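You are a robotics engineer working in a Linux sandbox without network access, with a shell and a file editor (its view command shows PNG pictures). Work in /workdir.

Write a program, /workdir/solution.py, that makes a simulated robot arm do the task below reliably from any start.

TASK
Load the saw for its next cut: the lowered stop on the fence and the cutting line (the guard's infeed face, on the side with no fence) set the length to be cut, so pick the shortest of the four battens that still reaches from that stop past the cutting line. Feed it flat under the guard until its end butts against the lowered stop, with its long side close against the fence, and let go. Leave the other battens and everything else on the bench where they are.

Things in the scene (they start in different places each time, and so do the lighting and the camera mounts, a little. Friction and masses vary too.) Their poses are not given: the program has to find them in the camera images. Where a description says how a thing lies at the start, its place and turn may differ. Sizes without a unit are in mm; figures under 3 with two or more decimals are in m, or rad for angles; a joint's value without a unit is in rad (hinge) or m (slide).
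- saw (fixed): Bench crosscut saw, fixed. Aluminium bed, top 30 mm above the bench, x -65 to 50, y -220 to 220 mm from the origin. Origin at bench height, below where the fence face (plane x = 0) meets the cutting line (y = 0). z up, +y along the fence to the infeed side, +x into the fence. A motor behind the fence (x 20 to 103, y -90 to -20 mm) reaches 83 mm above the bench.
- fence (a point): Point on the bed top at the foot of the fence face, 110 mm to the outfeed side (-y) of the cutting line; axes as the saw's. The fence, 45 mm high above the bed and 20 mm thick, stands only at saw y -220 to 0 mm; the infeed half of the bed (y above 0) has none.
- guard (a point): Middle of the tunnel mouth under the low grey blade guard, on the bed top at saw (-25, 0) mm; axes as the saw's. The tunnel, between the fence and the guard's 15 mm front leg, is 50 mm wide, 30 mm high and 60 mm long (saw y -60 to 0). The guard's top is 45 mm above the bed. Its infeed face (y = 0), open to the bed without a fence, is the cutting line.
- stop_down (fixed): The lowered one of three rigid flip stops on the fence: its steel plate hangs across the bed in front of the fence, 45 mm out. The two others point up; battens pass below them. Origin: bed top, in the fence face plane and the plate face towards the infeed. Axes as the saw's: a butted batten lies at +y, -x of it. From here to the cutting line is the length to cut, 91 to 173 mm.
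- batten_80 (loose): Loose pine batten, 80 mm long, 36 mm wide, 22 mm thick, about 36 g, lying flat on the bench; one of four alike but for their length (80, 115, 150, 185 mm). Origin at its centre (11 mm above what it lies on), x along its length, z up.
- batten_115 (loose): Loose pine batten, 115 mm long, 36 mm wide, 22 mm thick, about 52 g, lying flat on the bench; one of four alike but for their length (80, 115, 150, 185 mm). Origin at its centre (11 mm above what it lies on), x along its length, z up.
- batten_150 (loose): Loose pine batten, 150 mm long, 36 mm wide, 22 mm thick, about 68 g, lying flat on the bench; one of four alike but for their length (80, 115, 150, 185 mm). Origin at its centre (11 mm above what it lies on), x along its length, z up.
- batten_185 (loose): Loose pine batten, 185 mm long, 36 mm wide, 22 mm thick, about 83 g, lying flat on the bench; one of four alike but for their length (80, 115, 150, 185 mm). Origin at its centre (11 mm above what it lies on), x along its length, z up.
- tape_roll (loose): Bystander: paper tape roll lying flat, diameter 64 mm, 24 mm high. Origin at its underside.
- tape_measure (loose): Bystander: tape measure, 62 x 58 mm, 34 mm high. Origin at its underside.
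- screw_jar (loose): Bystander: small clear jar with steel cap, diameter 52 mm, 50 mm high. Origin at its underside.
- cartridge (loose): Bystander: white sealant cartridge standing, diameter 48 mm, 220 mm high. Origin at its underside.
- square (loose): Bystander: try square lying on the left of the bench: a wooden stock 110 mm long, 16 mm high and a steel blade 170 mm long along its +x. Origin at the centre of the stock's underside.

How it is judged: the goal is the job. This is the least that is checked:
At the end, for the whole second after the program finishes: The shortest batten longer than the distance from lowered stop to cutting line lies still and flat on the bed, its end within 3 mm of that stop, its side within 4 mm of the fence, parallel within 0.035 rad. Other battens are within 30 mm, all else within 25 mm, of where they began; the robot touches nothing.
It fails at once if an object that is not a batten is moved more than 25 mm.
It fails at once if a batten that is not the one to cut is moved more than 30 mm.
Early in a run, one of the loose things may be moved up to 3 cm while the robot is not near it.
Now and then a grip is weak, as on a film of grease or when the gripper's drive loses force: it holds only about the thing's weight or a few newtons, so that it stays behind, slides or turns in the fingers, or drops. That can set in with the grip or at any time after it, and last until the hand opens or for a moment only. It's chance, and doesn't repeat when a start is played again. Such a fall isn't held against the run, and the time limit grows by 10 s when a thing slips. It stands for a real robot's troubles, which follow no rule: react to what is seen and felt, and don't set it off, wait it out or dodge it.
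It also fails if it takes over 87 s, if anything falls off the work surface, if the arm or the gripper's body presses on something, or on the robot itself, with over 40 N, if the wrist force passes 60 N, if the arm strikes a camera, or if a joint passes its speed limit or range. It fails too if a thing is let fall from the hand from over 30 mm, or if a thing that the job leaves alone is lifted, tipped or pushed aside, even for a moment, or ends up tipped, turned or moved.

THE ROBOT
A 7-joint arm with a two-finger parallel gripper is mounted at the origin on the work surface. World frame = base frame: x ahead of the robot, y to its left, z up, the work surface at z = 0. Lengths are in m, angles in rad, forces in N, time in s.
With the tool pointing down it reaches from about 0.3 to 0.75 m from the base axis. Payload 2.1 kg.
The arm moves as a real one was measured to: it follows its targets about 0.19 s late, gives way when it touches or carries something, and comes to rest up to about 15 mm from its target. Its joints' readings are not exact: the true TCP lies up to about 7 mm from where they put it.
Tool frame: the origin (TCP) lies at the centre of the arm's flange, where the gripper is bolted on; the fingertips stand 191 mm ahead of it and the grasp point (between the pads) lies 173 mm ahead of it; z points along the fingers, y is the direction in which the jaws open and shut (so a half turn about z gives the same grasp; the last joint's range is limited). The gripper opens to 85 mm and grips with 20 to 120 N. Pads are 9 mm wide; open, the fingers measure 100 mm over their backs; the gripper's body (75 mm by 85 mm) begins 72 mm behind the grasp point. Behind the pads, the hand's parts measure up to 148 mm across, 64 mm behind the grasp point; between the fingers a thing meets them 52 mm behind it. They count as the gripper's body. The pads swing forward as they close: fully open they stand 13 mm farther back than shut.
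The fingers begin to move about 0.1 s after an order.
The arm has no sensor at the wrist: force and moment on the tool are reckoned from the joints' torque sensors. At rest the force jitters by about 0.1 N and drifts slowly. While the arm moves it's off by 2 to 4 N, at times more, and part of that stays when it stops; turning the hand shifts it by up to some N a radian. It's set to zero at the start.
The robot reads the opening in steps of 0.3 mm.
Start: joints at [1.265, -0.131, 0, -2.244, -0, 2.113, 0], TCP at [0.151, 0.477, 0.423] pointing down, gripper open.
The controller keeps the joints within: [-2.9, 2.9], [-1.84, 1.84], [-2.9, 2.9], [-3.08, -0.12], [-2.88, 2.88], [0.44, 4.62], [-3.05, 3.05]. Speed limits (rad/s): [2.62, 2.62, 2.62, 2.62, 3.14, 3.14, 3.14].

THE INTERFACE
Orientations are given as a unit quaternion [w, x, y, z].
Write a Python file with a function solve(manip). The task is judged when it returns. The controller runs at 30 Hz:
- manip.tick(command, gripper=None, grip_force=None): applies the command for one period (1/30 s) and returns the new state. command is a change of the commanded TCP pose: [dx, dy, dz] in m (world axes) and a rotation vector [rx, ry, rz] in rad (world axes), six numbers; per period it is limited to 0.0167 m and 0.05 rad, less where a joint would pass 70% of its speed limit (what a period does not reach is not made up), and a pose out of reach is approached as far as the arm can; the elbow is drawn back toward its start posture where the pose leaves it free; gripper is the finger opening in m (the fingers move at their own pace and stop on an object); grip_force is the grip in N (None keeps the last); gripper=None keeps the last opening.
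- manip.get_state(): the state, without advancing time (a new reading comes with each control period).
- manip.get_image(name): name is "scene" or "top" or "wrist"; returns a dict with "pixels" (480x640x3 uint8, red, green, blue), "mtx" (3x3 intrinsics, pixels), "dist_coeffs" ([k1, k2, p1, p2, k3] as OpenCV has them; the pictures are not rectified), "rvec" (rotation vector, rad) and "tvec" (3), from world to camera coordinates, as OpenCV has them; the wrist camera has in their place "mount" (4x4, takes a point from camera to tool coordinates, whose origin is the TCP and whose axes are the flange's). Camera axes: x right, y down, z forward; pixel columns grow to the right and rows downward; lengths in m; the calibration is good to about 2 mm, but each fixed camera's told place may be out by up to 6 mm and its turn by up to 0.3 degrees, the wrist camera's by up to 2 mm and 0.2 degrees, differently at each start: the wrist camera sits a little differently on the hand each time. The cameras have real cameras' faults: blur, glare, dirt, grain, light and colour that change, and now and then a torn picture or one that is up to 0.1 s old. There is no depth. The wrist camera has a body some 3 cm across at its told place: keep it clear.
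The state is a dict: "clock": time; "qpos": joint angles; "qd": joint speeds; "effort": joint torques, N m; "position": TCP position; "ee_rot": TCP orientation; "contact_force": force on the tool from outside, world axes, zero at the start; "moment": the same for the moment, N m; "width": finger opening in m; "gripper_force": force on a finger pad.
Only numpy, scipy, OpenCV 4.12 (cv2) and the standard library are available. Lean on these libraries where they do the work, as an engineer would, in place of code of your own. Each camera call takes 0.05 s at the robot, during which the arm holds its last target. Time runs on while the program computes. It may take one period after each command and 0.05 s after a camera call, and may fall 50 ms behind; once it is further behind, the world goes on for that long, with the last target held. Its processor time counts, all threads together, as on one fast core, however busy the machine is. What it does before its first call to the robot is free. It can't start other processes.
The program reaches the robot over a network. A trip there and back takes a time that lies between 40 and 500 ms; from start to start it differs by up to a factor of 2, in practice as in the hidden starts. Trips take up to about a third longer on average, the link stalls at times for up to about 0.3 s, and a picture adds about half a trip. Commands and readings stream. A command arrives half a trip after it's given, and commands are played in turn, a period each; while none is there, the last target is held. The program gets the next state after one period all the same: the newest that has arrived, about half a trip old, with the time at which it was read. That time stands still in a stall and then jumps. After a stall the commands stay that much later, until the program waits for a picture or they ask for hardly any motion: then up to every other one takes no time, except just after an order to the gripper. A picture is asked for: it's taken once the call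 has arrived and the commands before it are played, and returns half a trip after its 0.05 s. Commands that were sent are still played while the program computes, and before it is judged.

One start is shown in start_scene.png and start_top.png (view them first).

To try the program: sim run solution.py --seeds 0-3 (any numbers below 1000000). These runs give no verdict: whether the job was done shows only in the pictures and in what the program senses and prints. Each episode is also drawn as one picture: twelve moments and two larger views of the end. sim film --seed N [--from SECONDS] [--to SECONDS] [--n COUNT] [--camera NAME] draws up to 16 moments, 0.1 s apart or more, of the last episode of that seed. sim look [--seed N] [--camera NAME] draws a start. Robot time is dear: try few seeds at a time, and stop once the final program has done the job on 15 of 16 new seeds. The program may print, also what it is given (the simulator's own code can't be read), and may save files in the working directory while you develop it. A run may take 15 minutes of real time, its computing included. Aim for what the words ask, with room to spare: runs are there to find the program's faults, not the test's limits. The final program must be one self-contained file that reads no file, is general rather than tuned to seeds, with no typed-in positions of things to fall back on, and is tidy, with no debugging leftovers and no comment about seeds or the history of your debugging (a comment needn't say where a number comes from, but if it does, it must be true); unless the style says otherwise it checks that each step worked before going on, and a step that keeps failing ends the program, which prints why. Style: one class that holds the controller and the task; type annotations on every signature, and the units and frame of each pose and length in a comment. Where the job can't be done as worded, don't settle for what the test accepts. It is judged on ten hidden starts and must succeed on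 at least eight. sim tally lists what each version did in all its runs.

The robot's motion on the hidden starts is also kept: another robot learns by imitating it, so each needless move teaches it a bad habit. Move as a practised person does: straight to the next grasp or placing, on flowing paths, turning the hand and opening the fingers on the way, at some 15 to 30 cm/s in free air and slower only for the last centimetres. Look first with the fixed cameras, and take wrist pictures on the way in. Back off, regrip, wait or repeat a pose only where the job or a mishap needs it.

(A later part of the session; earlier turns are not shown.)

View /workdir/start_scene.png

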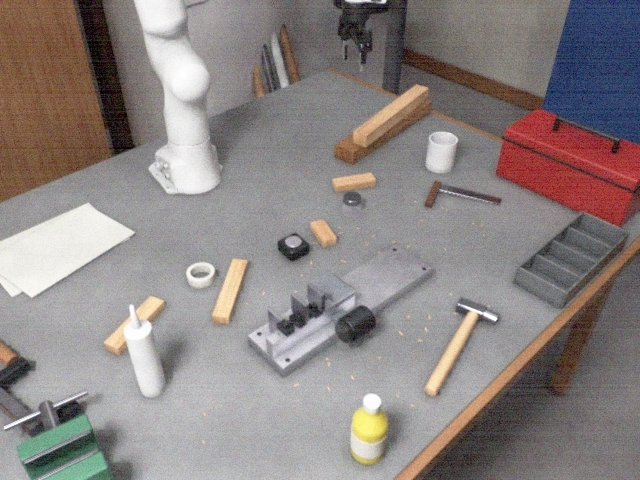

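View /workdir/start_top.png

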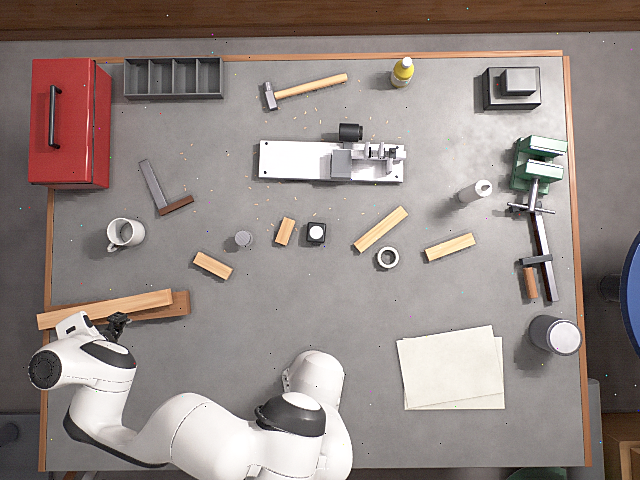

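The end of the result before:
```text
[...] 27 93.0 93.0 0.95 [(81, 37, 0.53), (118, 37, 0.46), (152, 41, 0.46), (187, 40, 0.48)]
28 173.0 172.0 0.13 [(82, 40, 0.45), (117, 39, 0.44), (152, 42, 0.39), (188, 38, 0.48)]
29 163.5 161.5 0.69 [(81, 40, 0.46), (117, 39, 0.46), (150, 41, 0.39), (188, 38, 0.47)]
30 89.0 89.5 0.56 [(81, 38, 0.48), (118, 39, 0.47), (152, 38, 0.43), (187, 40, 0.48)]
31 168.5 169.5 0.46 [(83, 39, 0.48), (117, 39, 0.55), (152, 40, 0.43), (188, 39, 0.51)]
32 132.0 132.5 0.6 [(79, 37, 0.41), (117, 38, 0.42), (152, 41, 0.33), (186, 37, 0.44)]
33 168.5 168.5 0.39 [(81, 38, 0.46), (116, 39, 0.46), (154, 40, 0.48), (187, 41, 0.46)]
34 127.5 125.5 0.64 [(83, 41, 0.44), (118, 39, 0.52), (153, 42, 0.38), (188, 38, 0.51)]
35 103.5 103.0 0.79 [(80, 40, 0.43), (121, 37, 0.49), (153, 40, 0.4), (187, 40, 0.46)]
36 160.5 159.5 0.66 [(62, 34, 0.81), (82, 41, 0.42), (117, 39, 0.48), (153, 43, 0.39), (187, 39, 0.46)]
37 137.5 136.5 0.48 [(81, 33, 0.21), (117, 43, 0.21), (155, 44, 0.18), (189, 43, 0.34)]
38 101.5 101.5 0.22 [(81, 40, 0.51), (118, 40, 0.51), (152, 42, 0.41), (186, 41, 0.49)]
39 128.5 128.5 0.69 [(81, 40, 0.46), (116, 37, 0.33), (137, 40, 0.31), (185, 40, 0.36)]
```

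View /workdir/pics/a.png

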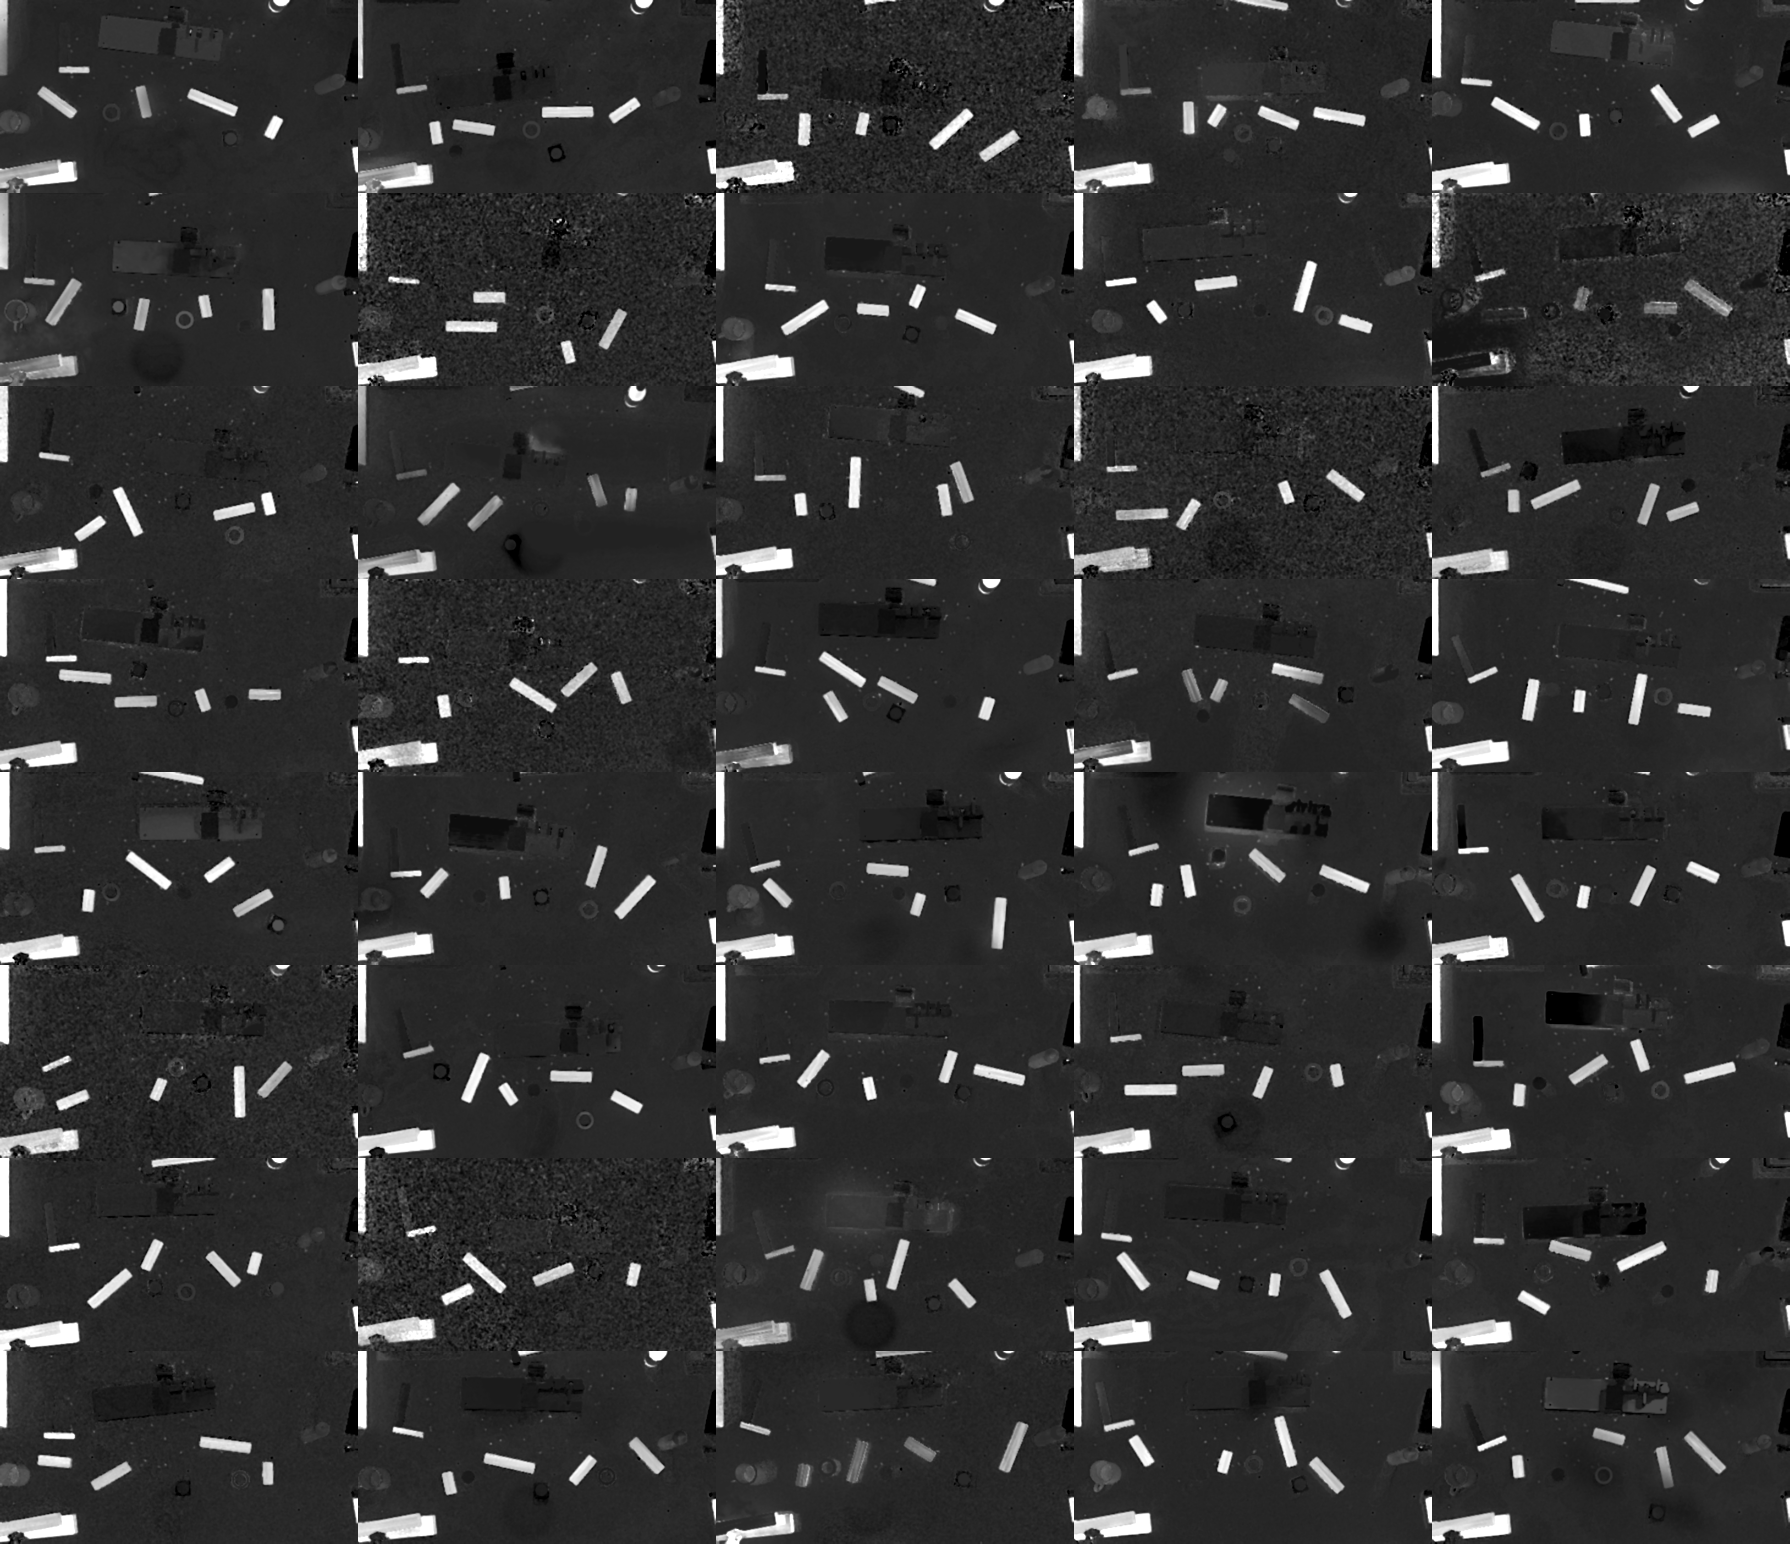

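```bash
cd /workdir; cat > solution.py <<'E'
"""Load the crosscut saw with the shortest batten that reaches past the cutting line.

The fixed cameras find the saw, its lowered stop and the battens. The hand takes the
batten by its middle, lays it on the bed and feeds it until the fingers reach the guard,
then pushes it home from behind with both fingertips. Wrist pictures on the way in
correct the grasp and the feed; a last one checks the result.

Lengths are in m, angles in rad, forces in N and times in s unless marked otherwise.
A pose is a 4x4 matrix; a twist is a shift (m) and a rotation vector (rad). Frames:
  world   the robot's base, z up, the bench at z = 0.
  saw     on the bench below fence face and cutting line; +x into the fence, +y to the infeed.
  batten  at its centre, z up, x along it towards the end that enters the guard last.
  hand    between the fingertips, z up the fingers, y across the jaws, the camera at -x.
"""
from __future__ import annotations

from typing import Any, Callable, Sequence

import cv2
import numpy as np
from numpy.typing import ArrayLike
from scipy import ndimage
from scipy.interpolate import BSpline
from scipy.optimize import minimize
from scipy.spatial.transform import Rotation

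Array = np.ndarray
View = dict[str, Any]  # a picture's channels, its lens, and "camera": the camera's pose in world

DT = 1 / 30  # s, control period

# Battens, m.
LENGTHS = (0.080, 0.115, 0.150, 0.185)
WIDTH, THICK = 0.036, 0.022

# The saw's shape, m, saw frame.
BED_X, BED_Y, BED_Z = (-0.065, 0.050), 0.220, 0.030
GUARD_Y, GUARD_Z = -0.060, 0.075
BOLTS = np.array([[x, y, BED_Z] for x in (-0.050, 0.040) for y in (-0.202, 0.202)])
MOTOR = np.array([[0.080, -0.050, BED_Z]])  # a point the motor covers, seen from above
BLOCK_X, BLOCK_LENGTH, BLOCK_Z = (-0.005, 0.023), 0.020, 0.092  # a stop's black hinge block
PLATE_X, PLATE_THICK, PLATE_Z = (-0.043, -0.015), 0.010, 0.079  # a lowered stop's plate
RAISED_X, RAISED_Z = (0.019, 0.029), 0.137  # where a raised plate shows behind the fence
CUT_RANGE = (0.088, 0.176)  # lengths to cut that are searched

# The job, m.
TIP_HEIGHT = 0.007  # fingertips above the batten's underside
PAD_HALF = 0.0045  # half a pad's width
HOVER = 0.095  # fingertips above the grasp for a wrist picture
CARRY_Z = 0.085  # world z of the carried batten's centre
ENTRY_GAP, FENCE_GAP = 0.0055, 0.0008  # batten to fence: at the tunnel's mouth, and inside
FEED_END = 0.016  # saw y of the fingers when they let go in front of the guard
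OPEN, STRADDLE, PUSHING = 0.085, 0.058, 0.018  # finger openings
GRIP_FORCE, FORCE_LIMIT = 60.0, 18.0  # N: the grip, and the contact force that ends a move
FAST, SLOW = 0.28, 0.06  # m/s: in free air, and for the last centimetres

# The arm: modified Denavit-Hartenberg rows (a in m, d in m, alpha in rad).
LINKS = ((0, 0.333, 0), (0, 0, -np.pi / 2), (0, 0.316, np.pi / 2), (0.0825, 0, np.pi / 2),
         (-0.0825, 0.384, -np.pi / 2), (0, 0, np.pi / 2), (0.088, 0.107, np.pi / 2))
HAND = np.array([[1, 0, 0, 0], [0, -1, 0, 0], [0, 0, -1, 0.190], [0, 0, 0, 1.0]])  # in tool, m
# How it follows its targets, fitted to free-air moves; SI units, per joint or per world axis.
JOINT_STIFFNESS = np.diag([40, 28, 50, 25, 35, 24, 10.0])
TOOL_STIFFNESS = np.diag([380, 380, 380, 15, 15, 15.0])
JOINT_DAMPING = np.diag([4.5, 6.5, 5, 5.5, 4, 2.3, 1.4])
TOOL_DAMPING = np.diag([37, 37, 37, 2, 2, 2.0])
JOINT_INERTIA = np.diag([0.6, 0.8, 0.5, 0.4, 0.15, 0.12, 0.08])
TOOL_INERTIA = np.diag([3, 3, 3, 0, 0, 0.0])
FRICTION = np.array([0.65, 0.88, 0.53, 0.74, 0.82, 0.74, 0.32])
TORQUE_BIAS = np.array([0.13, -1.2, -0.04, 0.32, 0.02, -0.08, 0.0])
LIFT_BIAS = 1.2
ELBOW_GAIN = 0.0227 * np.array([0, 1, 1, 1, 1, 1, 0])  # per period
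LEVER = np.array([1, 1, 1, 0.2, 0.2, 0.2])  # weighs a twist: 1 rad counts as 0.2 m


# ---------------------------------------------------------------- geometry

def pose(x: float = 0, y: float = 0, z: float = 0,
         yaw: float = 0, pitch: float = 0, roll: float = 0) -> Array:
    """The pose with this origin (m) and these z-y-x angles (rad)."""
    out = np.eye(4)
    out[:3, :3] = Rotation.from_euler("ZYX", [yaw, pitch, roll]).as_matrix()
    out[:3, 3] = x, y, z
    return out


def coordinates(frame: Array) -> Array:
    """The inverse of pose(), with the yaw in -pi/2..3pi/2, the span the wrist works in."""
    yaw, pitch, roll = Rotation.from_matrix(frame[:3, :3]).as_euler("ZYX")
    return np.r_[frame[:3, 3], (yaw + np.pi / 2) % (2 * np.pi) - np.pi / 2, pitch, roll]


def relative(base: Array, frame: Array) -> Array:
    """The pose of `frame` in `base`, both given in the same frame."""
    return np.linalg.solve(base, frame)


def transform(frame: Array, points: ArrayLike) -> Array:
    """Points (m) given in `frame`, expressed in its parent."""
    return np.asarray(points) @ frame[:3, :3].T + frame[:3, 3]


def displaced(frame: Array, twist: Array) -> Array:
    """`frame` shifted, and turned about its own origin, by a twist in its parent's axes."""
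    out = frame.copy()
    out[:3, :3] = cv2.Rodrigues(twist[3:])[0] @ frame[:3, :3]
    out[:3, 3] += twist[:3]
    return out


def twist_between(start: Array, end: Array) -> Array:
    """The twist, in the parent's axes, that displaces pose `start` to pose `end`."""
    turn = Rotation.from_matrix(end[:3, :3] @ start[:3, :3].T).as_rotvec()
    return np.r_[end[:3, 3] - start[:3, 3], turn]


def kinematics(joints: Array) -> tuple[Array, Array]:
    """The tool's pose in world and its 6x7 Jacobian at these joint angles (rad)."""
    frame, axes, origins = np.eye(4), [], []
    for (a, d, alpha), angle in zip(LINKS, joints):
        c, s, ca, sa = np.cos(angle), np.sin(angle), np.cos(alpha), np.sin(alpha)
        frame = frame @ np.array([[c, -s, 0, a], [s * ca, c * ca, -sa, -d * sa],
                                  [s * sa, c * sa, ca, d * ca], [0, 0, 0, 1]])
        axes.append(frame[:3, 2])
        origins.append(frame[:3, 3])
    return frame, np.hstack([np.cross(axes, frame[:3, 3] - origins), axes]).T


def curve(corners: Sequence[tuple[Array, float]]) -> Array:
    """Round off a polygon of (pose, speed in m/s): rows of coordinates() and speed."""
    rows = np.array([np.r_[coordinates(frame), speed] for frame, speed in corners])
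    degree = min(2, len(rows) - 1)
    knots = np.r_[np.zeros(degree), np.linspace(0, 1, len(rows) - degree + 1), np.ones(degree)]
    return BSpline(knots, rows, degree)(np.linspace(0, 1, 200))


def timed(path: Array) -> Array:
    """One row of coordinates() a period along a curve(), starting and ending gently."""
    acceleration = 0.6  # m/s^2
    steps = np.linalg.norm(np.diff(path[:, :6], axis=0) * LEVER, axis=1) + 1e-9
    turns = np.linalg.norm(np.diff(path[:, 3:6], axis=0), axis=1) + 1e-9
    speed = np.r_[0, np.minimum(path[1:, 6], 1.1 * steps / turns)[:-1], 0]  # at most 1.1 rad/s
    along = np.r_[0, np.cumsum(steps)]
    speed = np.sqrt((speed ** 2 + 2 * acceleration * abs(along[:, None] - along)).min(axis=1))
    times = np.r_[0, np.cumsum(2 * steps / (speed[1:] + speed[:-1]))]
    ticks = np.arange(-DT, times[-1] + 3 * DT, DT)
    rows = np.column_stack([np.interp(ticks, times, column) for column in path.T[:6]])
    return ndimage.uniform_filter1d(rows, 5, axis=0, mode="nearest")


# ---------------------------------------------------------------- vision

def make_view(image: dict[str, Any], camera: Array) -> View:
    """Prepare a picture taken from pose `camera` (world): log brightness and woodiness."""
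    red, green, blue = cv2.split(image["pixels"].astype(np.float32) + 10)
    warmth = np.log(blurred(red, 0.8) / blurred(blue, 0.8))
    return {"grey": np.log((red + green + blue) / 3), "warmth": warmth - np.median(warmth[:300:4, ::4]),
            "mtx": np.asarray(image["mtx"]), "dist": np.asarray(image["dist_coeffs"]),
            "camera": camera, "clear": np.pad(np.ones((474, 634), np.uint8), 3)}


def blurred(channel: Array, sigma: float) -> Array:
    """Gaussian blur, sigma in pixels."""
    return cv2.GaussianBlur(channel, None, sigma)


def project(view: View, points: Array) -> Array:
    """Pixels (column, row) of points (m, world)."""
    local = transform(np.linalg.inv(view["camera"]), points)
    return cv2.projectPoints(local, np.zeros(3), np.zeros(3), view["mtx"], view["dist"])[0][:, 0]


def sample(channel: Array, pixels: Array) -> Array:
    """A channel's values at pixels (..., column and row)."""
    return ndimage.map_coordinates(channel, [pixels[..., 1], pixels[..., 0]], order=1, mode="nearest")


def rectify(view: View, channel: str, plane: Array,
            xs: Sequence[float], ys: Sequence[float], step: float) -> Array:
    """A channel laid on the xy plane of a pose (world); rows span xs, columns ys, all in m."""
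    grid = np.array([[0, step, xs[0]], [step, 0, ys[0]], [0, 0, 1]])
    homography = relative(view["camera"], plane)[:3, [0, 1, 3]] @ grid
    size = round((ys[1] - ys[0]) / step), round((xs[1] - xs[0]) / step)
    maps = cv2.initUndistortRectifyMap(view["mtx"], view["dist"], np.linalg.inv(homography),
                                       np.eye(3), size, cv2.CV_32FC1)
    return cv2.remap(view[channel], *maps, cv2.INTER_CUBIC)


def find_saw(view: View) -> Array | None:
    """The saw's pose in world, from its bed's outline, bolts and motor seen from above."""
    step, margin = 0.003, 85  # m a cell; cells kept free for the saw's own size
    xs, ys = (0.10, 1.08), (-0.65, 0.65)  # m, world
    plan = rectify(view, "grey", pose(z=BED_Z), xs, ys, step)
    fine = blurred(plan, 0.8)
    spots = cv2.morphologyEx(fine, cv2.MORPH_BLACKHAT, np.ones((7, 7), np.uint8))
    spots = 0.5 * np.minimum(cv2.dilate(spots, np.ones((2, 2), np.uint8)), 0.6)
    dark = 1.5 * np.clip(cv2.blur(plan, (81, 81)) - blurred(plan, 3), 0, 0.7)
    slope = np.dstack(np.gradient(fine))
    sides = [[x, y, 0] for x in BED_X for y in np.linspace(-0.21, 0.21, 15)]
    ends = [[x, y, 0] for x in np.linspace(-0.06, 0.045, 6) for y in (-BED_Y, BED_Y)]
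    best, guess = 0.0, np.zeros(3)
    for yaw in np.arange(-0.5, 0.5, 0.015):
        turn = pose(yaw=yaw)
        edges = cv2.split(0.8 * np.minimum(abs(cv2.transform(slope, turn[:2, :2].T)), 0.08))
        score = sum(cue[margin + i:i - margin, margin + j:j - margin]
                    for cue, points in zip((spots, dark, *edges), (BOLTS, MOTOR, sides, ends))
                    for i, j, _ in np.rint(transform(turn, points) / step).astype(int).tolist())
        _, peak, _, (column, row) = cv2.minMaxLoc(score)
        if peak > best:
            best = peak
            guess = np.array([xs[0] + (row + margin) * step, ys[0] + (column + margin) * step, yaw])
    if best < 2.8:
        return None
    blobs = blurred(view["grey"], 1) - blurred(view["grey"], 2)

    def bolt_brightness(place: Array) -> float:
        pixels = project(view, transform(pose(*place[:2], 0, place[2]), BOLTS))
        return ndimage.map_coordinates(blobs, pixels.T[::-1], prefilter=False).sum()

    simplex = guess + np.vstack([np.zeros(3), np.diag([0.002, 0.002, 0.01])])
    x, y, yaw = minimize(bolt_brightness, guess, method="Nelder-Mead",
                         options={"initial_simplex": simplex}).x
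    return pose(x, y, 0, yaw)


def find_cut(view: View, saw: Array) -> tuple[float, float]:
    """The length to cut (m), and its score's lead over any other place on the fence.

    From above, only the lowered stop shows its whole black hinge block; its plate shows in
    front of the fence, where the raised ones show behind it. `saw` is a pose in world.
    """
    step = 0.0005  # m
    cuts = np.arange(*CUT_RANGE, step)
    distances = 0.23 - step * np.arange(round(0.18 / step))  # m from the cutting line

    def profile(xs: Sequence[float], z: float, order: int) -> Array:
        strip = rectify(view, "grey", saw @ pose(z=z), xs, (-0.23, -0.05), step).mean(axis=0)
        return ndimage.gaussian_filter1d(strip, 2, order=order) * (8 if order else 1)

    def at(values: Array, offset: float) -> Array:
        return np.interp(cuts + offset, distances[::-1], values[::-1])

    lightest = ndimage.maximum_filter1d(profile(BLOCK_X, BLOCK_Z, 0), 31)
    block = profile(BLOCK_X, BLOCK_Z, 1)
    plate = np.sqrt(abs(profile(PLATE_X, PLATE_Z, 1)))
    raised = ndimage.uniform_filter1d(np.sqrt(abs(profile(RAISED_X, RAISED_Z, 1))), 50)
    ends = np.sqrt(np.maximum(at(block, 0), 0)) + np.sqrt(np.maximum(-at(block, BLOCK_LENGTH), 0))
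    score = (ends / 2 - at(lightest, BLOCK_LENGTH / 2) + at(plate, 0) + at(plate, PLATE_THICK)
             - at(raised, 0))
    cut = cuts[score.argmax()]
    return float(cut), float(score.max() - score[abs(cuts - cut) > 0.015].max())


def wooden_shapes(view: View, z: float) -> list[tuple[Array, float, float]]:
    """Wooden boxes whose centres are at world height z: (pose in world, length, width), m."""
    step, xs, ys = 0.002, (0.05, 0.85), (-0.7, 0.7)  # m, world
    warmth = blurred(rectify(view, "warmth", pose(z=z), xs, ys, step), 1)
    shapes = []
    for level in (0.05, 0.075, 0.11, 0.16, 0.23, 0.32, 0.45):
        mask = cv2.morphologyEx((warmth > level).astype(np.uint8), cv2.MORPH_OPEN,
                                cv2.getStructuringElement(cv2.MORPH_ELLIPSE, (5, 5)))
        for contour in cv2.findContours(mask, cv2.RETR_EXTERNAL, cv2.CHAIN_APPROX_SIMPLE)[0]:
            area = cv2.contourArea(contour)
            if not 0.0015 < area * step ** 2 < 0.016:
                continue
            (column, row), (a, b), degrees = cv2.minAreaRect(contour)
            frame = pose(xs[0] + row * step, ys[0] + column * step, z,
                         (np.pi / 2 if a > b else 0) - np.radians(degrees))
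            sight = relative(frame, view["camera"])[:3, 3]
            flanks = THICK * abs(sight[:2] / sight[2])  # what the upright faces add to the outline
            if area > 0.75 * a * b and 0.25 < np.hypot(*frame[:2, 3]) < 0.8:
                shapes.append((frame, (max(a, b) + 1) * step - flanks[0], (min(a, b) + 1) * step - flanks[1]))
    return shapes


def covers(batten: Array, length: float, other: Array) -> bool:
    """Whether a batten (pose in world, length in m) covers the origin of pose `other`."""
    x, y, _ = relative(batten, other)[:3, 3]
    return abs(x) < length / 2 and abs(y) < 0.75 * WIDTH


def find_battens(top: View, scene: View, saw: Array) -> dict[float, Array]:
    """Poses in world, by length (m), of the battens seen on the bench; `saw` in world."""
    shapes = [(frame, length, width, doubt) for view, doubt in ((top, 0), (scene, 0.005))
              for frame, length, width in wooden_shapes(view, THICK / 2)
              if relative(saw, frame)[0, 3] < BED_X[1] + WIDTH]
    found: dict[float, Array] = {}
    for wanted in reversed(LENGTHS):  # longest first: part of one must not pass for a shorter one
        fits = [(np.hypot(length - wanted, 1.5 * (width - WIDTH)) + doubt, frame)
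                for frame, length, width, doubt in shapes
                if not any(covers(batten, size, frame) for size, batten in found.items())]
        misfit, frame = min(fits, key=lambda fit: fit[0], default=(np.inf, None))
        if misfit < 0.015:
            found[wanted] = frame
    return found


def edge(start: ArrayLike, end: ArrayLike) -> Array:
    """Rows of (point in m, direction) along a straight edge, short of its corners."""
    span = np.subtract(end, start)
    size = np.linalg.norm(span)
    points = start + np.arange(0.003, size - 0.002, 0.002)[:, None] * span / size
    return np.hstack([points, np.broadcast_to(span / size, points.shape)])


def batten_outline(length: float, eye: Array) -> Array:
    """A batten's outline, anticlockwise as seen from point `eye`; m, batten frame."""
    half = np.diag([length, WIDTH, THICK]) / 2
    faces = [(axis, sign * half[axis]) for axis in range(3) for sign in (-1, 1)]
    edges = []
    for i, seen in faces:
        for j, hidden in faces:
            if i != j and (eye - seen) @ seen > 0 >= (eye - hidden) @ hidden:
                along = half[3 - i - j] * np.sign(np.cross(seen, hidden).sum())
                edges.append(edge(seen + hidden - along, seen + hidden + along))
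    return np.vstack(edges)


def saw_outline(eye: Array) -> Array:
    """Edges of the infeed bed and of the guard's top, seen from any `eye` above; m, saw frame."""
    front, back = BED_X
    return np.vstack([edge([back, 0.005, BED_Z], [back, BED_Y, BED_Z]),
                      edge([back, BED_Y, BED_Z], [front, BED_Y, BED_Z]),
                      edge([front, BED_Y, BED_Z], [front, 0.005, BED_Z])])


def fit_outline(view: View, channel: str, outline: Callable[[Array], Array], guess: Array,
                spread: Sequence[float], reach: int) -> tuple[Array, float]:
    """Fit an outline to a picture's edges: its pose in world, and the share of it confirmed.

    `spread` is how far the pose `guess` (world) may be out, as a twist in its own axes;
    `reach` is how far edges are sought at first, in pixels. Wood is warmer than what lies
    around it; an edge in brightness may go either way.
    """
    image = blurred(view[channel], 1.0)
    scale = np.r_[spread, 0.7 if channel == "warmth" else 0.2]  # last: swelling by blur, pixels
    unknowns, share = np.zeros(7), 0.0

    def placed(values: Array) -> Array:
        return guess @ displaced(np.eye(4), (values * scale)[:6])

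    for radius in (reach, reach, max(reach // 2, 5), 5, 4):
        frame = placed(unknowns)
        points, directions = np.hsplit(outline(relative(frame, view["camera"])[:3, 3]), 2)
        pixels = project(view, transform(frame, points))
        ahead = project(view, transform(frame, points + 0.001 * directions)) - pixels
        normals = ahead[:, ::-1] * [-1, 1] / np.linalg.norm(ahead, axis=1, keepdims=True)
        offsets = np.arange(-radius, radius + 0.1, 0.25)
        probes = pixels[:, None] + offsets[:, None] * normals[:, None]
        slopes = -4 * ndimage.gaussian_filter(sample(image, probes), (0.8, 2), order=(0, 1), mode="nearest")
        slopes = (slopes if channel == "warmth" else 3 * abs(slopes)) * sample(view["clear"], probes)
        peaks = (slopes * np.exp(-0.5 * (offsets / radius) ** 2)).argmax(axis=1)
        strength = slopes[np.arange(len(peaks)), peaks]
        visible = sample(view["clear"], pixels) > 0
        weights = visible * np.clip(strength / 0.04, 0, 1) ** 2
        moved = [project(view, transform(placed(unknowns + 0.01 * unit), points)) for unit in np.eye(7)[:6]]
        jacobian = np.column_stack([*(100 * ((moved - pixels) * normals).sum(axis=2)), np.ones(len(points))])
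        wanted = offsets[peaks] + jacobian[:, :6] @ unknowns[:6]
        jacobian[:, 6] *= scale[6]
        for tolerance in np.geomspace(radius, 0.8, 10):  # pixels
            misses = wanted - jacobian @ unknowns
            weighted = jacobian.T * 0.5 * weights / (1 + (misses / tolerance) ** 2) ** 2
            unknowns = np.linalg.solve(weighted @ jacobian + np.eye(7), weighted @ wanted)
        share = ((abs(misses) < 2) & (weights > 0.2)).sum() / max(visible.sum(), 20)
    return placed(unknowns), float(share)


# ---------------------------------------------------------------- the robot

class SawLoader:
    """Drives the arm along smooth paths, and does the job with it."""

    def __init__(self, manip: Any) -> None:
        self.manip = manip
        self.state = manip.get_state()
        self.posture = np.array(self.state["qpos"])  # rad, the joints at the start
        self.joints = self.posture.copy()  # rad, where the joints are meant to be
        self.rates = np.zeros(7)  # rad/s, how fast they are meant to turn
        self.sliding = np.zeros(7)  # -1..1, the share of each joint's friction fed forward
        self.commanded = kinematics(self.joints)[0]  # tool pose in world, as sent to the robot
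        self.home = self.commanded @ HAND  # hand pose in world, clear of the fixed cameras
        self.target = self.home  # hand pose in world that the arm is to hold
        self.trim = np.zeros(6)  # twist in world that makes up for what the arm's model misses
        self.history = [(self.target, self.trim)] * 40  # one entry a period
        self.delay = 10  # periods from a command to the reading of its effect
        self.opening = OPEN  # m, ordered
        self.saw = np.eye(4)  # saw pose in world, set by survey()
        self.cut = 0.0  # m, from the lowered stop to the cutting line
        self.length = 0.0  # m, of the batten to load
        self.others: dict[float, Array] = {}  # the other battens' poses in world, by length
        self.held: Array | None = None  # batten pose in hand, while it is gripped

    # ------------------------------------------------------------ control

    def hand(self) -> Array:
        """The hand's pose in world, as last read."""
        return kinematics(self.state["qpos"])[0] @ HAND

    def step(self, target: Array, touching: bool = False) -> None:
        """Steer the hand to `target` (world) for one period, feeding friction and lag forward."""
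        tool = displaced(target, self.trim) @ np.linalg.inv(HAND)
        reached, jacobian = kinematics(self.joints)
        elbow = ELBOW_GAIN * (self.posture - self.joints)
        change = elbow + np.linalg.pinv(jacobian) @ (twist_between(reached, tool) - jacobian @ elbow)
        speedup = 0.5 * (change / DT - self.rates)
        self.joints = self.joints + change
        self.rates = self.rates + speedup
        self.sliding = np.clip(self.sliding + np.clip(change / 0.001, -0.4, 0.4), -1, 1)
        torque = (FRICTION * self.sliding + TORQUE_BIAS - LIFT_BIAS * jacobian[2]
                  + (JOINT_DAMPING + jacobian.T @ TOOL_DAMPING @ jacobian) @ change / DT
                  + (JOINT_INERTIA + jacobian.T @ TOOL_INERTIA @ jacobian) @ speedup / DT)
        lead = jacobian @ np.linalg.solve(JOINT_STIFFNESS + jacobian.T @ TOOL_STIFFNESS @ jacobian, torque)
        command = twist_between(self.commanded, displaced(tool, lead))
        # Within the robot's limits for a period, so that all of the command is carried out.
        command /= max(1, np.linalg.norm(command[:3]) / 0.016, np.linalg.norm(command[3:]) / 0.048,
                       abs(np.linalg.pinv(jacobian) @ command).max() / 0.052)
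        self.commanded = displaced(self.commanded, command)
        clock = self.state["clock"]
        self.state = self.manip.tick(command, gripper=self.opening, grip_force=GRIP_FORCE)
        self.target = target
        self.history = self.history[1:] + [(target, self.trim)]
        if self.state["clock"] > clock:
            self.update_trim(touching)

    def update_trim(self, touching: bool) -> None:
        """Learn the error across the path; when touching, only the sideways and yaw errors."""
        target, trim = self.history[-self.delay]
        motion = LEVER * twist_between(self.history[-self.delay - 5][0], self.history[-self.delay + 2][0])
        error = LEVER * twist_between(self.hand(), target)
        error -= motion * (motion @ error) / (motion @ motion + 0.001 ** 2)
        gain = 0.12 / (1 + motion @ motion / 0.025 ** 2) * np.array([1, 0, 0, 0, 0, 1] if touching else 1)
        self.trim = np.clip(self.trim + gain * (trim + error / LEVER - self.trim), -0.008 / LEVER, 0.008 / LEVER)

    def hold(self, periods: int, touching: bool = False) -> None:
        """Keep the target for some periods."""
        for _ in range(periods):
            self.step(self.target, touching)

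    def dropped(self) -> bool:
        """Whether the fingers have shut where a batten was."""
        return self.held is not None and self.state["width"] < THICK - 0.005

    def move(self, corners: Sequence[tuple[Array, float]], touching: bool = False,
             each: Callable[[], None] | None = None) -> bool:
        """Sweep the hand past (pose in world, speed in m/s) corners, calling `each` a period.

        Ends early, returning False, if the batten drops or the hand meets something.
        """
        limit = max(FORCE_LIMIT, np.linalg.norm(self.state["contact_force"]) + 8)
        for row in timed(curve([(self.target, corners[0][1]), *corners])):
            self.step(pose(*row), touching)
            if each:
                each()
            if np.linalg.norm(self.state["contact_force"]) > limit:
                self.target = self.hand()
                self.hold(self.delay, touching=True)
                return False
            if self.dropped():
                self.brake()
                return False
        return True

    def brake(self) -> None:
        """Bring the hand smoothly to rest."""
        motion = twist_between(self.history[-2][0], self.target)
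        for share in np.linspace(0.85, 0, 7):
            self.step(displaced(self.target, share * motion))

    def release(self, opening: float = STRADDLE) -> None:
        """Open the fingers to `opening` (m), staying put until they have left the batten."""
        self.held, self.opening = None, opening
        self.hold(6, touching=True)

    def rise(self) -> None:
        """Take the empty hand straight up, clear of the saw and of the things on the bench."""
        x, y, z, yaw, _, _ = coordinates(self.target)
        self.move([(pose(z=0.06) @ self.target, FAST), (pose(x, y, max(z + 0.07, 0.17), yaw), FAST)])

    # ------------------------------------------------------------ looking

    def fixed_views(self) -> list[View]:
        """The top and scene pictures; the time one takes also tells the link's delay."""
        images, clocks = [], []
        for name in ("top", "scene"):
            images.append(self.manip.get_image(name))
            clocks.append(self.manip.get_state()["clock"])
        trip = np.clip((clocks[1] - clocks[0] - 0.05) / 1.5, 0.04, 0.5)  # s
        self.delay = round((trip + 0.12) / DT)
        return [make_view(image, np.linalg.inv(displaced(np.eye(4), np.r_[image["tvec"], image["rvec"]])))
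                for image in images]

    def wrist_view(self) -> View:
        """A wrist picture once the arm is still, with the gripper masked out."""
        self.hold(4)
        image = self.manip.get_image("wrist")
        self.state = self.manip.get_state()
        hand = self.hand()
        view = make_view(image, hand @ np.linalg.inv(HAND) @ image["mount"])
        inner = self.state["width"] / 2 - 0.002
        tip = 0.012 * (self.state["width"] / OPEN) ** 3 - 0.004
        for side in (-1, 1):
            self.mask(view, hand, (-0.008, 0.008), (side * inner, side * (inner + 0.016)), (tip, 0.07))
            self.mask(view, hand, (-0.020, 0.020), (side * (inner - 0.004), side * 0.08), (tip + 0.06, 0.12))
        self.mask(view, hand, (-0.022, 0.022), (-0.08, 0.08), (0.105, 0.13))
        return view

    @staticmethod
    def mask(view: View, frame: Array, xs: Sequence[float], ys: Sequence[float], zs: Sequence[float]) -> None:
        """Mark as hidden what lies behind a box; its bounds in m, in the pose `frame` (world)."""
        corners = transform(relative(view["camera"], frame), [[x, y, z] for x in xs for y in ys for z in zs])
        pixels = (corners / corners[:, 2:] @ view["mtx"].T)[:, :2]
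        cv2.fillConvexPoly(view["clear"], cv2.convexHull(pixels.astype(np.int32)), 0)

    def fit_batten(self, view: View, guess: Array, spread: Sequence[float], reach: int) -> tuple[Array, float]:
        """fit_outline() for the batten to load; poses in world."""
        return fit_outline(view, "warmth", lambda eye: batten_outline(self.length, eye), guess, spread, reach)

    def survey(self) -> Array:
        """Find the saw and its stop, and choose the batten; returns its pose in world."""
        trouble = ""
        for _ in range(4):
            top, scene = self.fixed_views()
            saw = find_saw(top)
            if saw is None:
                trouble = "the saw is not to be seen"
                continue
            self.saw = saw
            self.cut, lead = find_cut(top, saw)
            self.length = min(length for length in LENGTHS if length > self.cut)
            self.others = find_battens(top, scene, saw)
            if self.length in self.others:
                return self.others.pop(self.length)
            trouble = f"the {1000 * self.length:.0f} mm batten is not to be seen"
        raise RuntimeError(trouble)

    def spot_batten(self, view: View, near: Array) -> Array | None:
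        """The rough pose in world of the batten to load, the one closest to pose `near`."""
        shapes = [(abs(length - self.length) + abs(width - WIDTH)
                   + 0.2 * np.linalg.norm(frame[:2, 3] - near[:2, 3]), frame)
                  for frame, length, width in wooden_shapes(view, near[2, 3])
                  if abs(length - self.length) < 0.045 and abs(width - WIDTH) < 0.02
                  and np.linalg.norm(frame[:2, 3] - near[:2, 3]) < 0.25
                  and not any(covers(other, size, frame) for size, other in self.others.items())]
        return min(shapes, key=lambda shape: shape[0], default=(0, None))[1]

    # ------------------------------------------------------------ the job

    def on_bed(self, y: float, gap: float, lift: float = 0.0) -> Array:
        """World pose of a batten centred at saw y, `gap` from the fence, `lift` above the bed (m)."""
        return self.saw @ pose(-WIDTH / 2 - gap, y, BED_Z + THICK / 2 + lift, np.pi / 2)

    def handier_way(self, batten: Array) -> Array:
        """A batten's pose in world, end for end if that spares the wrist a turn."""
        bearing = np.arctan2(batten[1, 3], batten[0, 3])

        def effort(frame: Array) -> float:
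            yaw = coordinates(frame)[3]
            return (abs(yaw - coordinates(self.target)[3]) + abs(yaw - coordinates(self.on_bed(0, 0))[3])
                    + 100 * (abs(bearing - yaw) > 2.85))

        return min(batten, batten @ pose(yaw=np.pi), key=effort)

    def approach(self, batten: Array) -> Array | None:
        """Fly above a batten and measure it with the wrist camera; poses in world."""
        batten = self.handier_way(batten)
        for _ in range(3):
            x, y, z, yaw, _, _ = coordinates(batten @ pose(x=0.015))
            start, end = coordinates(self.target), np.array([x, y, z + HOVER, yaw, 0, 0])
            rows = np.linspace(start, end, 4)[1:]
            if np.linalg.norm(end[:2] - start[:2]) > 0.15:  # stay high, and wide of the robot's base
                rows[:2, :2] *= np.maximum(1, 0.38 / np.hypot(*rows[:2, :2].T))[:, None]
                rows[:2, 2] = np.maximum(rows[:2, 2], 0.17)
            self.opening = 0.070
            if not self.move([(pose(*row), FAST) for row in rows]):
                return None
            view = self.wrist_view()
            rough = self.spot_batten(view, batten)
            if rough is None:
                return None
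            if rough[:3, 0] @ batten[:3, 0] < 0:
                rough = rough @ pose(yaw=np.pi)
            fitted, share = self.fit_batten(view, rough, (0.01, 0.01, 0.004, 0.003, 0.003, 0.1), 14)
            self.note("approach", view, fitted, share, batten)
            if share > 0.75 and np.linalg.norm(fitted[:2, 3] - batten[:2, 3]) < 0.045:
                return fitted
            batten = rough
        return None

    def grasp(self, batten: Array, along: float = 0.0) -> bool:
        """Grip a batten (pose in world) at `along` (m, batten x) from its middle."""
        grip = batten @ pose(x=along, z=TIP_HEIGHT - THICK / 2)
        self.opening = STRADDLE
        if not self.move([(grip @ pose(z=0.055), FAST), (grip @ pose(z=0.02), 0.15), (grip, SLOW)]):
            return False
        self.opening = 0.0
        widths = []
        for _ in range(self.delay + 30):
            self.hold(1, touching=True)
            widths.append(self.state["width"])
            if len(widths) > 3 and widths[-1] < STRADDLE - 0.012 and self.state["gripper_force"] > 5:
                break
        self.held = relative(self.hand(), batten)
        x, _, z, _, pitch, _ = coordinates(self.held)
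        self.held = pose(x, 0, z, 0, pitch)  # the jaws centre and square it
        return abs(self.state["width"] - WIDTH) < 0.004

    def carry(self, corners: Sequence[tuple[Array, float]], touching: bool = False) -> bool:
        """move(), with the corners given as poses in world of the batten held."""
        grip = np.linalg.inv(self.held)
        return self.move([(frame @ grip, speed) for frame, speed in corners], touching)

    def bring(self) -> bool:
        """Lift the batten and carry it above the infeed, round the guard and the stops."""
        start = self.target @ self.held
        end = self.on_bed(0.14, 0.015, CARRY_Z - BED_Z - THICK / 2)
        lifted = coordinates(start)
        lifted[2] = max(CARRY_Z, lifted[2] + 0.01)
        footprint = [[x, y, 0] for x in np.linspace(-0.5, 0.5, 7) * self.length for y in (-0.025, 0.025)]
        for detour in np.arange(0, 0.2, 0.02):  # m, away from the fence
            rows = np.linspace(lifted, coordinates(end), 5)[1:4]
            rows[:, :3] -= detour * np.outer([0.8, 1, 1], self.saw[:3, 0])
            corners = [(pose(z=0.6 * (lifted[2] - start[2, 3])) @ start, 0.2), (pose(*lifted), 0.16),
                       *((pose(*row), FAST) for row in rows), (end, FAST)]
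            x, y, _ = np.vstack([transform(relative(self.saw, pose(*row[:6])), footprint)
                                 for row in curve([(start, 0), *corners])[70::6]]).T
            if not np.any((x > BED_X[0] - 0.015) & (y < 0.02) & (y > -BED_Y - 0.015)):
                break
        return self.carry(corners)

    def line_up(self) -> bool:
        """Measure the saw and the batten in one wrist picture; False if the batten has slipped."""
        view = self.wrist_view()
        hand = self.hand()
        loose, share = self.fit_batten(view, hand @ self.held, (0.01, 0.002, 0.005, 0.003, 0.1, 0.01), 16)
        self.note("loose", view, loose, share, hand @ self.held)
        batten, share = self.fit_batten(view, hand @ self.held, (0.003, 0.002, 0.001, 0.003, 0.004, 0.01), 12)
        self.note("tight", view, batten, share, hand @ self.held)
        self.held = relative(hand, batten)
        self.mask(view, batten, (-self.length / 2 - 0.003, self.length / 2 + 0.003), (-0.021, 0.021), (-0.011, 0.011))
        saw, share = fit_outline(view, "grey", saw_outline, self.saw, (0.01, 0.008, 0.004, 0.002, 0.002, 0.008), 30)
        self.note("saw", view, saw, share, self.saw)
        self.saw = saw
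        return True

    def feed(self) -> Array | None:
        """Lay the batten on the bed and slide it in along the fence; returns its pose in world."""
        mouth = self.length / 2  # saw y of its centre as its end reaches the guard
        last = FEED_END + self.held[0, 3]
        press = -0.001
        done = self.carry([(self.on_bed(mouth + 0.035, ENTRY_GAP, 0.012), 0.15),
                           (self.on_bed(mouth + 0.022, ENTRY_GAP, press), 0.08),
                           (self.on_bed(mouth + 0.005, ENTRY_GAP, press), SLOW),
                           (self.on_bed(mouth - 0.010, ENTRY_GAP, press), SLOW),
                           (self.on_bed(mouth - 0.028, FENCE_GAP, press), SLOW),
                           (self.on_bed(last, FENCE_GAP, press), 0.08)], touching=True)
        if not done:
            return None
        return self.target @ self.held

    def push_home(self, batten: Array) -> bool:
        """Let go of the batten (pose in world), get behind it and push it against the stop."""
        pusher = np.linalg.inv(pose(-self.length / 2 - PAD_HALF, self.held[1, 3], THICK / 2 - TIP_HEIGHT - 0.001,
                                    coordinates(self.held)[3]))
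        centre = relative(self.saw, batten)[1, 3]
        home = self.length / 2 - self.cut
        self.release()
        self.note("released", None, self.hand() @ relative(self.target, batten), 0, batten)
        if not self.move([(self.on_bed(centre + 0.010, FENCE_GAP) @ pusher, 0.2)]):
            return False
        self.opening = PUSHING
        self.hold(6)
        self.move([(self.on_bed(centre, FENCE_GAP) @ pusher, 0.04),
                   (self.on_bed((centre + home) / 2, FENCE_GAP) @ pusher, 0.12),
                   (self.on_bed(home + 0.005, FENCE_GAP) @ pusher, 0.04),
                   (self.on_bed(home - 0.010, FENCE_GAP) @ pusher, 0.04)], touching=True)
        self.hold(self.delay, touching=True)
        self.note("pushed", None, self.hand() @ np.linalg.inv(pusher), 0, self.on_bed(home, 0))
        self.move([(self.on_bed(home + 0.012, FENCE_GAP) @ pusher, 0.1),
                   (self.on_bed(home + 0.012, FENCE_GAP, 0.03) @ pusher, FAST),
                   (self.on_bed(home, 0.01, 0.11) @ pusher, FAST)])
        view = self.wrist_view()
        self.mask(view, self.saw, (BED_X[0], 0.02), (GUARD_Y - 0.003, 0.003), (BED_Z + THICK, GUARD_Z))
        batten, share = self.fit_batten(view, self.on_bed(home, 0), (0.01, 0.005, 0.001, 0.002, 0.002, 0.03), 12)
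        self.note("final", view, batten, share, self.on_bed(home, 0))
        return True

    def note(self, *a: Any) -> None:
        pass

    def run(self) -> None:
        batten = self.approach(self.survey())
        assert self.grasp(batten)
        assert self.bring()
        self.line_up()
        self.push_home(self.feed())


def solve(manip: Any) -> None:
    """Load the saw, or print why that could not be done."""
    cv2.setNumThreads(1)
    try:
        SawLoader(manip).run()
    except RuntimeError as trouble:
        print(f"Gave up: {trouble}.")
E
cat > dev/t1.py <<'E'
import sys,time;sys.path.insert(0,'.')
from k import *
from solution import *
cv2.setNumThreads(1)
V=lambda im:make_view(im,np.linalg.inv(displaced(np.eye(4),np.r_[im['tvec'],im['rvec']])))
import os
for s in range(200):
    if not os.path.exists(f'data/s{s}.pkl'):continue
    d=pickle.load(open(f'data/s{s}.pkl','rb'));t=time.time();top,sc=V(d['top']),V(d['scene']);saw=find_saw(top);t1=time.time();c=find_cut(top,saw);b=find_battens(top,sc,saw);t2=time.time()
    bt=find_battens(top,top,saw);bs=find_battens(sc,sc,saw)
    print(s,np.round(c,4),np.round(find_cut(V(d['top2']),saw),4),len(b),len(bt),len(bs),[int(1e3*np.linalg.norm(b[k][:3,3]-bs[k][:3,3])) for k in b if k in bs],round(t1-t,2),round(t2-t1,2))
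E
python3 dev/t1.py
```

```text
0 [0.1265 1.7198] [0.1265 1.7026] 4 4 4 [17, 24, 21, 18] 0.07 0.02
1 [0.0985 1.5726] [0.0985 1.5169] 4 4 4 [10, 11, 11, 12] 0.07 0.02
2 [0.129  1.9125] [0.129  1.7191] 4 4 4 [11, 10, 14, 778] 0.06 0.02
3 [0.165  0.7142] [0.165  0.7726] 4 4 4 [5, 2, 4, 0] 0.06 0.02
4 [0.099  1.8193] [0.099 1.849] 4 4 4 [12, 5, 4, 10] 0.07 0.02
5 [0.1255 0.9007] [0.1255 0.9166] 4 4 4 [5, 3, 6, 4] 0.06 0.02
6 [0.137  1.3493] [0.1375 1.1279] 4 4 4 [4, 3, 5, 4] 0.06 0.02
7 [0.1675 2.4575] [0.1675 2.524 ] 4 4 4 [10, 10, 10, 9] 0.06 0.02
8 [0.1335 2.3032] [0.1335 2.3559] 4 4 4 [9, 12, 13, 15] 0.06 0.02
9 [0.091  0.4317] [0.091  0.4552] 4 3 4 [0, 0, 0, 15] 0.06 0.02
10 [0.1265 1.5703] [0.1265 1.5427] 4 4 4 [6, 6, 8, 5] 0.07 0.02
11 [0.1695 0.8859] [0.1695 0.8754] 4 4 4 [4, 3, 3, 2] 0.06 0.02
12 [0.1    3.0199] [0.1    2.9327] 4 4 4 [10, 11, 11, 17] 0.07 0.02
13 [0.0915 1.7652] [0.0915 1.6039] 4 4 4 [8, 4, 6, 7] 0.06 0.02
14 [0.131  1.4485] [0.1305 1.4072] 4 4 4 [5, 2, 3, 5] 0.06 0.02
15 [0.127  1.3745] [0.1265 1.4269] 4 4 4 [2, 3, 1, 1] 0.07 0.02
16 [0.1035 2.1907] [0.1035 2.3055] 4 4 4 [14, 11, 11, 9] 0.06 0.02
17 [0.161  2.0565] [0.161  2.0721] 4 4 3 [14, 12, 11] 0.06 0.02
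18 [0.162  1.5645] [0.162  1.6144] 4 4 4 [0, 0, 4, 2] 0.06 0.02
19 [0.095  1.8139] [0.095  1.8099] 4 4 4 [18, 14, 15, 14] 0.07 0.02
20 [0.133  0.7353] [0.133 0.725] 4 4 4 [6, 8, 6, 6] 0.06 0.02
21 [0.1715 2.6238] [0.1715 2.5563] 4 4 4 [13, 11, 12, 12] 0.07 0.02
22 [0.1315 1.5808] [0.1315 1.6043] 4 4 4 [10, 6, 10, 10] 0.07 0.02
23 [0.167  0.9872] [0.167  0.9792] 4 4 4 [10, 8, 8, 8] 0.07 0.02
24 [0.096  2.3482] [0.096  2.3955] 4 4 4 [16, 10, 9, 13] 0.06 0.02
25 [0.1345 1.1785] [0.1345 1.1385] 4 4 4 [6, 5, 9, 9] 0.07 0.02
26 [0.164  1.1288] [0.164  1.1434] 4 4 4 [3, 6, 10, 4] 0.06 0.02
27 [0.093  2.5916] [0.093  2.6465] 4 4 4 [12, 3, 1, 4] 0.07 0.02
28 [0.173  1.9465] [0.173  1.8826] 4 4 4 [4, 3, 2, 2] 0.06 0.02
29 [0.1625 1.527 ] [0.1625 1.4893] 4 4 4 [5, 6, 5, 10] 0.06 0.02
30 [0.092  2.7436] [0.092 2.743] 4 4 4 [11, 7, 9, 7] 0.06 0.02
31 [0.169  1.0274] [0.1695 0.9297] 4 4 4 [18, 18, 18, 16] 0.06 0.02
32 [0.133  1.5782] [0.133  1.5763] 4 4 4 [10, 12, 10, 12] 0.06 0.02
33 [0.168  1.9309] [0.168  1.9616] 4 4 4 [4, 3, 3, 4] 0.06 0.02
34 [0.1265 2.4393] [0.1265 2.4191] 4 4 3 [6, 6, 5] 0.06 0.02
35 [0.103  1.8995] [0.103  1.9693] 4 4 4 [3, 9, 9, 3] 0.06 0.02
36 [0.161  1.6939] [0.161  1.7075] 4 4 2 [8, 8] 0.06 0.02
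37 [0.1375 1.3684] [0.1375 1.4416] 4 4 4 [3, 0, 0, 9] 0.06 0.02
38 [0.1025 1.1566] [0.1025 1.0713] 4 4 4 [12, 11, 15, 13] 0.06 0.02
39 [0.129  2.0861] [0.129 2.09 ] 4 4 4 [8, 8, 7, 7] 0.06 0.02
```

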